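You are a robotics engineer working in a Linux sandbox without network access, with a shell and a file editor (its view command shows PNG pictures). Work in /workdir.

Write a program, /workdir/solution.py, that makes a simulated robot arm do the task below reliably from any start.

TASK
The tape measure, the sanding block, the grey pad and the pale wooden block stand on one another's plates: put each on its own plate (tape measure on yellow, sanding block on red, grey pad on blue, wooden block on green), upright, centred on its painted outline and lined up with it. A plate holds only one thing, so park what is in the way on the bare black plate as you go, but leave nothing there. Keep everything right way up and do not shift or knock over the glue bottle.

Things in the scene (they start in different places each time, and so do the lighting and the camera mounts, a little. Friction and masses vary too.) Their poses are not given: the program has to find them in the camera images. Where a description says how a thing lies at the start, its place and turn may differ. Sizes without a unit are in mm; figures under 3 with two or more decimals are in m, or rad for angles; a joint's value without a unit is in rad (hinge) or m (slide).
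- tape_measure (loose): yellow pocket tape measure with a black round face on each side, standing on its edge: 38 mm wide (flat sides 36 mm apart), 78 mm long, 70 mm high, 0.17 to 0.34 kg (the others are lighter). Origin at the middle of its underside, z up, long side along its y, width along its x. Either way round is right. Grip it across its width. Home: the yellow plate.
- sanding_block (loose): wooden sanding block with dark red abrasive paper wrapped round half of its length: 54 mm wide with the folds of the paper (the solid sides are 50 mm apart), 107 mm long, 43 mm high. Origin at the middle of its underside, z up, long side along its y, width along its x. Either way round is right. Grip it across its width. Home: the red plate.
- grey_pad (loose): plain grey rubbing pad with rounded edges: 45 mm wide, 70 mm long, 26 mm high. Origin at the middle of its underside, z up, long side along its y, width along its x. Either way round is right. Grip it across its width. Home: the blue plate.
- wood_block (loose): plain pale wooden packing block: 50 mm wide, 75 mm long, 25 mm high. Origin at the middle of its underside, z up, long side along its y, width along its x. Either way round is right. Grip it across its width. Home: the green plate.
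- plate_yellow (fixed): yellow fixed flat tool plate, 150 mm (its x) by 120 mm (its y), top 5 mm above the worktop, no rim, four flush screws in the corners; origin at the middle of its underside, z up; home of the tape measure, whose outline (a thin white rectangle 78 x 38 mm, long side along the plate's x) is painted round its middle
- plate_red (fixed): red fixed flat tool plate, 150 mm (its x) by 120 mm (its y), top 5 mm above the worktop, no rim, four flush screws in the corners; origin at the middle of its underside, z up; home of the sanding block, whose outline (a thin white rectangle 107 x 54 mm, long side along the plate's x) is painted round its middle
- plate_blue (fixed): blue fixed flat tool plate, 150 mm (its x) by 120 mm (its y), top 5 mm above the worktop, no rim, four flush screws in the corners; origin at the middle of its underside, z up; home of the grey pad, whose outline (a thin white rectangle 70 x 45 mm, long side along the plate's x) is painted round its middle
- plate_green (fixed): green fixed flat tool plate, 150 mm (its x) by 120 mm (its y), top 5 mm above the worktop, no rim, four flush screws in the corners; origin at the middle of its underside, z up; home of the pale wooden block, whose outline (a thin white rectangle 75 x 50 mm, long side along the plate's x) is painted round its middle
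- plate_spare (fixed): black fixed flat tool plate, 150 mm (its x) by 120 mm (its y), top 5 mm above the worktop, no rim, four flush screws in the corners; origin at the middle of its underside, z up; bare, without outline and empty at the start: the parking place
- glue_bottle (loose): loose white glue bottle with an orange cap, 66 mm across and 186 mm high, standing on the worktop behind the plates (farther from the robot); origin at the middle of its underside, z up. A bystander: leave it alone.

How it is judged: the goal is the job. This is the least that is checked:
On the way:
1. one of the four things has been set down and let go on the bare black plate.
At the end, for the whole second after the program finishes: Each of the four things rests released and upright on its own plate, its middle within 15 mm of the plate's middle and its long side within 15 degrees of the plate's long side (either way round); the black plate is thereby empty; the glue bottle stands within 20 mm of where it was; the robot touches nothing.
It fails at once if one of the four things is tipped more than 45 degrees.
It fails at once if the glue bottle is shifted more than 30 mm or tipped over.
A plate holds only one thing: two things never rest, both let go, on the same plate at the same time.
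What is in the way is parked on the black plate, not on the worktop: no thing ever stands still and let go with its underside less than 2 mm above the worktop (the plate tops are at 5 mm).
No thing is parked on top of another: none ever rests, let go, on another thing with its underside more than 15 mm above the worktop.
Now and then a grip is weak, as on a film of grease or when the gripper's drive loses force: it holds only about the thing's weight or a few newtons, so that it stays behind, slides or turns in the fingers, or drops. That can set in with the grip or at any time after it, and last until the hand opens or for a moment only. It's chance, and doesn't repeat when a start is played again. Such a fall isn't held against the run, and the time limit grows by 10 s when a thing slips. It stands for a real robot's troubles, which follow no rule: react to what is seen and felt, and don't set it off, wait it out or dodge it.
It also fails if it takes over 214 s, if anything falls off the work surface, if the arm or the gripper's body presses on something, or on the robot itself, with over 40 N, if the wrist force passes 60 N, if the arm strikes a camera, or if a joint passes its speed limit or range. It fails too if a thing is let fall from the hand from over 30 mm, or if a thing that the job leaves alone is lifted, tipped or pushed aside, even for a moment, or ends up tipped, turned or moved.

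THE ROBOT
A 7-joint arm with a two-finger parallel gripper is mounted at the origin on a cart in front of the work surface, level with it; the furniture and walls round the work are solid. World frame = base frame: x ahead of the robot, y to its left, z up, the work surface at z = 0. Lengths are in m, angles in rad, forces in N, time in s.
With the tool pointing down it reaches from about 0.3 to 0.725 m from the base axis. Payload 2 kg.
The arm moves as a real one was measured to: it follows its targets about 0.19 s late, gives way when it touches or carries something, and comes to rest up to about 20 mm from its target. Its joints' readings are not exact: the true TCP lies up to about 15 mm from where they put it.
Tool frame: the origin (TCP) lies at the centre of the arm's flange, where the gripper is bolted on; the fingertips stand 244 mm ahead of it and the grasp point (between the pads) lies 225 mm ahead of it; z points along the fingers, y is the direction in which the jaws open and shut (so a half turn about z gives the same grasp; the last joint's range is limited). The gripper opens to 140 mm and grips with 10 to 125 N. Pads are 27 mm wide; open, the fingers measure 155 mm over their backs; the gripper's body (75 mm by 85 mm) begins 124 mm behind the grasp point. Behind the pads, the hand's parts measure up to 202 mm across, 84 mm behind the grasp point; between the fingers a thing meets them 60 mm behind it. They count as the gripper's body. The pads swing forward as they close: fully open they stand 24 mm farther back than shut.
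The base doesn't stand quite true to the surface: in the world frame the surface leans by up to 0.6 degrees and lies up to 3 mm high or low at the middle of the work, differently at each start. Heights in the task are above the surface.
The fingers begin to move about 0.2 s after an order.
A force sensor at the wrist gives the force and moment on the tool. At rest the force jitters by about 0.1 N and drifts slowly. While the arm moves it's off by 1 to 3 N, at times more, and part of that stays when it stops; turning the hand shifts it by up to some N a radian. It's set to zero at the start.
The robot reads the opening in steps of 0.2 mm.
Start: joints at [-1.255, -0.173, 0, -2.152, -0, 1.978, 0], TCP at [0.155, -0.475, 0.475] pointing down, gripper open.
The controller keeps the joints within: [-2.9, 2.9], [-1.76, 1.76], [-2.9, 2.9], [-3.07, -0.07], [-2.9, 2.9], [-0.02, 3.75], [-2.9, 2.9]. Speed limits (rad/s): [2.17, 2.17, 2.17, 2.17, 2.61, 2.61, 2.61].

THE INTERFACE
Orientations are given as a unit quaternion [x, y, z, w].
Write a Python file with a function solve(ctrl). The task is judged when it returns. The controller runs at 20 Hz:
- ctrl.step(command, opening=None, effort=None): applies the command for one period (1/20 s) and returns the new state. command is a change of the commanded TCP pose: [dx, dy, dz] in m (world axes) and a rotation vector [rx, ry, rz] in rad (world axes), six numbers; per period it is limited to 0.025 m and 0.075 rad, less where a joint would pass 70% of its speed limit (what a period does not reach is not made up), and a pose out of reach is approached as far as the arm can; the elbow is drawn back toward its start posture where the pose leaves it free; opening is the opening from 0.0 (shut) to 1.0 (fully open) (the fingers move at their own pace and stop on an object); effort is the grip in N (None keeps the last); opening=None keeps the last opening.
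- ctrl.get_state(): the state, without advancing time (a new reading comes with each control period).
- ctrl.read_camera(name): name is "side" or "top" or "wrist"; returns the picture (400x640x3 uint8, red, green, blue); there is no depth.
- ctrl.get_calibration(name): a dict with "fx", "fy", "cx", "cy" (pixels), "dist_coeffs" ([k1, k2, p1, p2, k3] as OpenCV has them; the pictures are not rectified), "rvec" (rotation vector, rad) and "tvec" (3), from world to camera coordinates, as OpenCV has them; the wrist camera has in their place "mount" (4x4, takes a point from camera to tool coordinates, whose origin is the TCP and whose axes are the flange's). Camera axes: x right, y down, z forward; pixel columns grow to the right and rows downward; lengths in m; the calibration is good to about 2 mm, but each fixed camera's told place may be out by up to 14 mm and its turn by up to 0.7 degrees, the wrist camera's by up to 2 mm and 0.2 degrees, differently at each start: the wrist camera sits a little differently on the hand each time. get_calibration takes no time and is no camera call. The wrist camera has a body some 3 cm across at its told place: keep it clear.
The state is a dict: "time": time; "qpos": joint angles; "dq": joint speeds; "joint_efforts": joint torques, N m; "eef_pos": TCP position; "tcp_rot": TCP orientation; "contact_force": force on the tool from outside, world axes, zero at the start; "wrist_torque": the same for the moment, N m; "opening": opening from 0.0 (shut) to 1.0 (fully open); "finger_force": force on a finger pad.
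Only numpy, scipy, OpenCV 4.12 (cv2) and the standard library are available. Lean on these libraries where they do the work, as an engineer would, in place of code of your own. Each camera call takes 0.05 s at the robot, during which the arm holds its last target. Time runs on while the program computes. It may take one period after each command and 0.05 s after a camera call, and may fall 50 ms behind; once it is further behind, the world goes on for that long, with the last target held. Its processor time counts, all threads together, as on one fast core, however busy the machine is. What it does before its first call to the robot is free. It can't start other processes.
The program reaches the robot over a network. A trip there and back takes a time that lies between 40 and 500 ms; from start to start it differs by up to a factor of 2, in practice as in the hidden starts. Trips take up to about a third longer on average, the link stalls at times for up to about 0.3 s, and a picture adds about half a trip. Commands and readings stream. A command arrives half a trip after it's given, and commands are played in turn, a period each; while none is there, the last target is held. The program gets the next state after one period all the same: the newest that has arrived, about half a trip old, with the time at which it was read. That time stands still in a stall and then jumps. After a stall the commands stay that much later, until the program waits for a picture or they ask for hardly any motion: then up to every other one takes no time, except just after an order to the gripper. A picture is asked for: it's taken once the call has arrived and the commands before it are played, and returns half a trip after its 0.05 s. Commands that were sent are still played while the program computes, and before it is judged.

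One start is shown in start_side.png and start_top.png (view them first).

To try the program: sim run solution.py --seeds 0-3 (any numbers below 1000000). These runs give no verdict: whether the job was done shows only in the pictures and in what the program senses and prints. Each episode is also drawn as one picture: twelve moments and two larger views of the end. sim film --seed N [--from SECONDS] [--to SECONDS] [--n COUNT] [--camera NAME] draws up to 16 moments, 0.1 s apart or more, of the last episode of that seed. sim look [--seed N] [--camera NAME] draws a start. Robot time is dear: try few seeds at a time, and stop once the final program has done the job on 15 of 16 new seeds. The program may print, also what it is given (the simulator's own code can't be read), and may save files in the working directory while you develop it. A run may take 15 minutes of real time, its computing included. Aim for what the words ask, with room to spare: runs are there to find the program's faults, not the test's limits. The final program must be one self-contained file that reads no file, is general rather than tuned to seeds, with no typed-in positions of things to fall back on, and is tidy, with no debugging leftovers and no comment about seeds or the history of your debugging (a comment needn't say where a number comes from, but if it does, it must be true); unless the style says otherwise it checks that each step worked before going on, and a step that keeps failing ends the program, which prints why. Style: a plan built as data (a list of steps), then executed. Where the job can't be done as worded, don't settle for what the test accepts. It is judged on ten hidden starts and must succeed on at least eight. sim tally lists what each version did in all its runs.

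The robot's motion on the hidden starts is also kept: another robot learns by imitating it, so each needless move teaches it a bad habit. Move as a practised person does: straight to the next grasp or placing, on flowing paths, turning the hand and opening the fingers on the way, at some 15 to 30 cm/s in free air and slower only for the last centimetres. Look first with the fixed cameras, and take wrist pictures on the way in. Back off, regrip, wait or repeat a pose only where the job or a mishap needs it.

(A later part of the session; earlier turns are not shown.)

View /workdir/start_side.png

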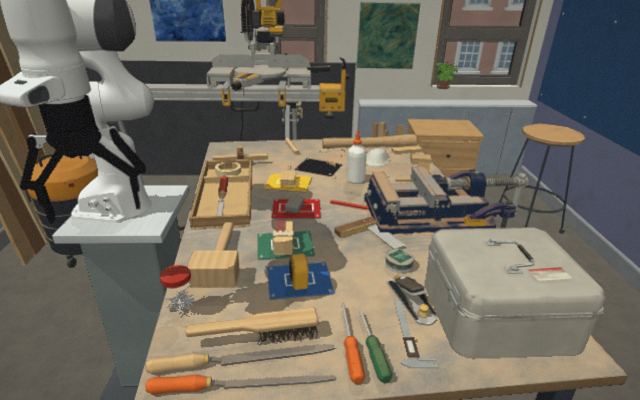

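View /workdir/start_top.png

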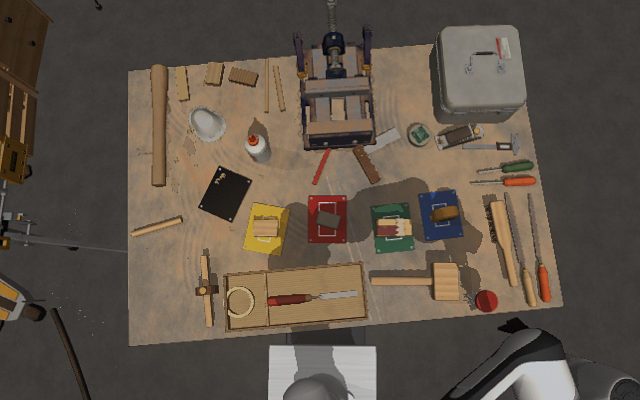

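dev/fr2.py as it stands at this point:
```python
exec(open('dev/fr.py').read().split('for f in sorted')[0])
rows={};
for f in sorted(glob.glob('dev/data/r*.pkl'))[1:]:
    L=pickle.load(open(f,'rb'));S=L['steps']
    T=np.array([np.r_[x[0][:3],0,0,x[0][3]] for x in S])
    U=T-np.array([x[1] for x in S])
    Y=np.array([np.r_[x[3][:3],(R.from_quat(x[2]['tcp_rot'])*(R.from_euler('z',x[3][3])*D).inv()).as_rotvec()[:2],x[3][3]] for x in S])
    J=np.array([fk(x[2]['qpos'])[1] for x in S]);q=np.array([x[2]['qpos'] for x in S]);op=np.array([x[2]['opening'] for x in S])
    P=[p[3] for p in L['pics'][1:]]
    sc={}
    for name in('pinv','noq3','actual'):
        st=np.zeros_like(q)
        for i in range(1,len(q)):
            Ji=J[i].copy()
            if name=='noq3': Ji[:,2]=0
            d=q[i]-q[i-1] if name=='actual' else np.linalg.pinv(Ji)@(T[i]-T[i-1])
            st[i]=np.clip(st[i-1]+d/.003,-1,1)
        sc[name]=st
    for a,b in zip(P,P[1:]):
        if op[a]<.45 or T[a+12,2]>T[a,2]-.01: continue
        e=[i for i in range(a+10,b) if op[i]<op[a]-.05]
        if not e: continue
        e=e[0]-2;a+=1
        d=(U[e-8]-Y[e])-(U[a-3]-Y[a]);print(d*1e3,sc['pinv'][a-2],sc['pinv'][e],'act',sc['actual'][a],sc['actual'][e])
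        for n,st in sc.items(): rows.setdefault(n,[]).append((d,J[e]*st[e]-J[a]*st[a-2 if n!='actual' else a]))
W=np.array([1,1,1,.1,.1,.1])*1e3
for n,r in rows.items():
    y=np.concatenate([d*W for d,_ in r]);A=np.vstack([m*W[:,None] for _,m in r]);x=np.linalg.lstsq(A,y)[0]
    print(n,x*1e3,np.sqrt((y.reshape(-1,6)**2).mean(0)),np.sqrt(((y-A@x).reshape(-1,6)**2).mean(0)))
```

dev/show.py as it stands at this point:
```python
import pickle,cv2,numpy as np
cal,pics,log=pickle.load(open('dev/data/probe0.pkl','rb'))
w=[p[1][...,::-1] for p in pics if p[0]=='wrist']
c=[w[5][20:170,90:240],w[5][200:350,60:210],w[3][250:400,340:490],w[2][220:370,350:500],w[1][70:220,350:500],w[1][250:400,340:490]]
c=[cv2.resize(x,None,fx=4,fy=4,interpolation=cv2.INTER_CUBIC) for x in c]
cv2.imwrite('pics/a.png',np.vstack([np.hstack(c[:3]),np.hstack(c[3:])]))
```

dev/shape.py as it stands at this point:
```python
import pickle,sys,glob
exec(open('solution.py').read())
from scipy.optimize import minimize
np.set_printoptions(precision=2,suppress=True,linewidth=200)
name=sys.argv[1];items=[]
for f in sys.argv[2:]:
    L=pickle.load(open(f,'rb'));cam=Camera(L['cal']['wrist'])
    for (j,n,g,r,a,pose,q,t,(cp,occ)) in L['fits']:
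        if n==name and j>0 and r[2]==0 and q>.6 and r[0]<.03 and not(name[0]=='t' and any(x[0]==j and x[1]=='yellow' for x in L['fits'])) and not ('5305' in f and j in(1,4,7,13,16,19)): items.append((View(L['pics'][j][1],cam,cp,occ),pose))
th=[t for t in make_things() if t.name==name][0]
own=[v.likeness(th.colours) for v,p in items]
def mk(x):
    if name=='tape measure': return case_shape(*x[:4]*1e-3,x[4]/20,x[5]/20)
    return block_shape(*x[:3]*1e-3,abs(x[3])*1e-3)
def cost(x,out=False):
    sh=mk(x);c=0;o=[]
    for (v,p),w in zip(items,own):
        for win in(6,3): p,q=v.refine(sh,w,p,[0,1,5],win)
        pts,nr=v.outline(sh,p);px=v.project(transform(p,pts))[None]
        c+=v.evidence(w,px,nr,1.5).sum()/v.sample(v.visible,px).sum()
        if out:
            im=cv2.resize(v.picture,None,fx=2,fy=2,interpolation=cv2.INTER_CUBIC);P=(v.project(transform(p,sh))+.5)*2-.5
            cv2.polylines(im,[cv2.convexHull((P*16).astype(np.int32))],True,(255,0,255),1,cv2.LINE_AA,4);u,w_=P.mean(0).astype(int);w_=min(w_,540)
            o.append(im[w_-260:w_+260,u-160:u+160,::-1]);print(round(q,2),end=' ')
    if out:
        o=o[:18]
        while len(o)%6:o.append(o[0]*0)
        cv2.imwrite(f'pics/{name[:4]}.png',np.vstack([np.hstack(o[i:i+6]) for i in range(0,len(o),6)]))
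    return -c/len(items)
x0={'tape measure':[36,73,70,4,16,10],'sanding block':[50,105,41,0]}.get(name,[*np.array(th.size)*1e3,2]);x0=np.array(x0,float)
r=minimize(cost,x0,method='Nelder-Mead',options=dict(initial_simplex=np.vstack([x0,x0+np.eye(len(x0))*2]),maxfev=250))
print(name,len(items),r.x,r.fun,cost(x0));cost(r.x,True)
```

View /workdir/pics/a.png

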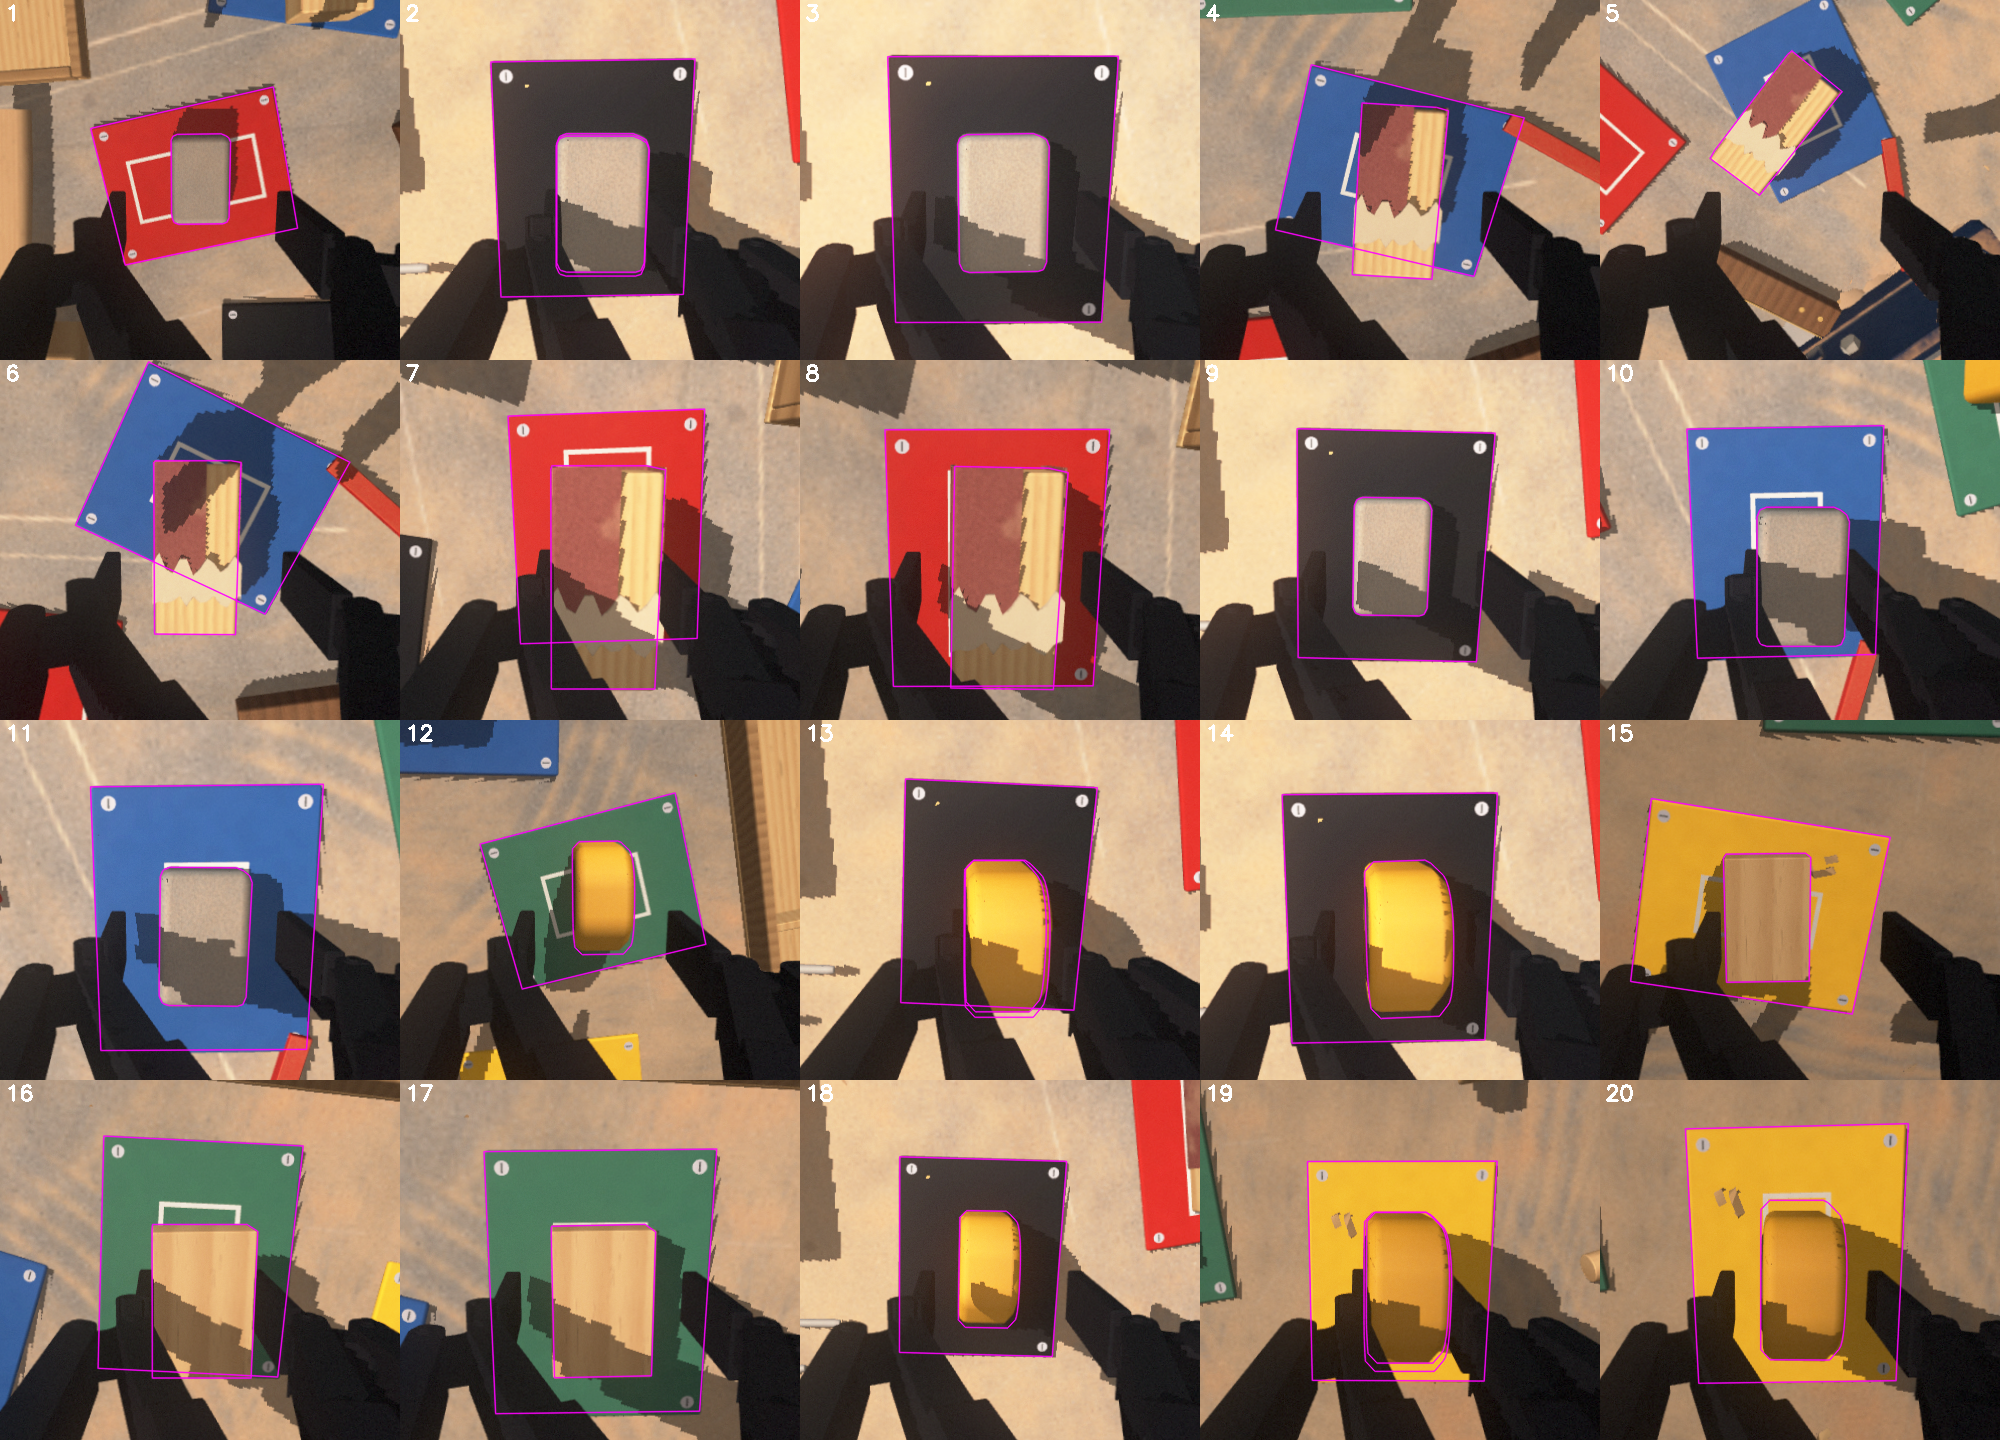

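```bash
cd /workdir; cat > dev/shape2.py <<'E'
import pickle,sys,glob
exec(open('solution.py').read())
from scipy.optimize import minimize
np.set_printoptions(precision=2,suppress=True,linewidth=200)
name='tape measure';items=[]
for f in glob.glob('dev/data/r*')+glob.glob('dev/old/r*'):
    L=pickle.load(open(f,'rb'));cam=Camera(L['cal']['wrist'])
    for (j,n,g,r,a,pose,q,t,(cp,occ)) in L['fits']:
        if n==name and j>0 and r[2]==0 and .012<=r[0]<.03 and q>.55 and any(x[0]==j and x[1] in('black','blue','green') for x in L['fits']) and not('5305' in f): items.append((View(L['pics'][j][1],cam,cp,occ),pose))
th=make_things()[0]
own=[v.likeness(('amber',)) for v,p in items]
own=[np.maximum(o,v.likeness(('black',))*.3) for o,(v,p) in zip(own,items)]
def mk(x):
    w,l,h,bev=x[:4]*1e-3;top,back,front=x[4:7]/20
    turn=np.linspace(0,2*np.pi,32,endpoint=False);c,s=np.cos(turn),np.sin(turn)
    pw=np.where(s>0,top,np.where(c>0,front,back))
    y,z=(np.sign(k)*np.abs(k)**pw for k in(c,s))
    return np.vstack([np.c_[np.full(32,sd*xx),y*(l/2-i)-(.078-l)/2,z*(h/2-i)+h/2] for xx,i in[(w/2-bev,0),(w/2,bev)] for sd in(-1,1)])
def one(v,w,sh,p):
    for win in(7,3): p,q=v.refine(sh,w,p,[0,1,5],win)
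    pts,nr=v.outline(sh,p);px=v.project(transform(p,pts))[None]
    return v.evidence(w,px,nr,1.5).sum()/v.sample(v.visible,px).sum(),q,p
F=upright((0,0,0),np.pi)
def cost(x,out=False):
    sh=mk(x);c=0;o=[]
    for (v,p),w in zip(items,own):
        R=[one(v,w,sh,pp) for pp in(p,p@F)];e,q,p=max(R,key=lambda r:r[0]);c+=e
        if out:
            im=cv2.resize(v.picture,None,fx=2,fy=2,interpolation=cv2.INTER_CUBIC);P=(v.project(transform(p,sh))+.5)*2-.5
            cv2.polylines(im,[cv2.convexHull((P*16).astype(np.int32))],True,(255,0,255),1,cv2.LINE_AA,4);u,w_=P.mean(0).astype(int);w_=min(w_,600)
            cv2.circle(im,tuple((v.project(transform(p,np.array([0,.039,0])))*2).astype(int)),3,(0,255,0),-1)
            o.append(im[w_-200:w_+200,u-120:u+120,::-1]);print([(round(float(r[0]),2),round(float(r[1]),2)) for r in R])
    if out:
        while len(o)%8:o.append(o[0]*0)
        cv2.imwrite('pics/a.png',np.vstack([np.hstack(o[i:i+8]) for i in range(0,len(o),8)]))
    return -c/len(items)
x0=np.array([36,73,69,4.5,16,14,6.])
r=minimize(cost,x0,method='Nelder-Mead',options=dict(initial_simplex=np.vstack([x0,x0+np.eye(7)*2]),maxfev=400))
print(len(items),r.x,r.fun,cost(x0));cost(r.x,True)
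E
OMP_NUM_THREADS=1 python3 dev/shape2.py
```

View /workdir/pics/a.png

```text
17 [35.91 74.18 70.62  4.63 16.54 15.08  1.56] -0.6547030806541443 -0.60622174
[(0.79, 1.0), (0.75, 0.96)]
[(0.54, 0.94), (0.61, 1.0)]
[(0.57, 0.85), (0.65, 0.99)]
[(0.79, 1.0), (0.7, 0.88)]
[(0.5, 0.81), (0.51, 0.68)]
[(0.55, 1.0), (0.66, 1.0)]
[(0.55, 0.82), (0.63, 0.94)]
[(0.61, 0.93), (0.57, 0.79)]
[(0.49, 0.93), (0.51, 0.83)]
[(0.64, 0.94), (0.56, 0.81)]
[(0.86, 1.0), (0.78, 0.89)]
[(0.51, 0.8), (0.52, 0.72)]
[(0.64, 1.0), (0.53, 1.0)]
[(0.63, 0.96), (0.55, 0.79)]
[(0.8, 1.0), (0.76, 1.0)]
[(0.62, 1.0), (0.54, 1.0)]
[(0.65, 0.97), (0.55, 0.83)]
/workdir/dev/shape2.py:17: RuntimeWarning: divide by zero encountered in power
  y,z=(np.sign(k)*np.abs(k)**pw for k in(c,s))
/workdir/dev/shape2.py:17: RuntimeWarning: invalid value encountered in multiply
  y,z=(np.sign(k)*np.abs(k)**pw for k in(c,s))
/workdir/dev/shape2.py:22: RuntimeWarning: invalid value encountered in scalar divide
  return v.evidence(w,px,nr,1.5).sum()/v.sample(v.visible,px).sum(),q,p
```

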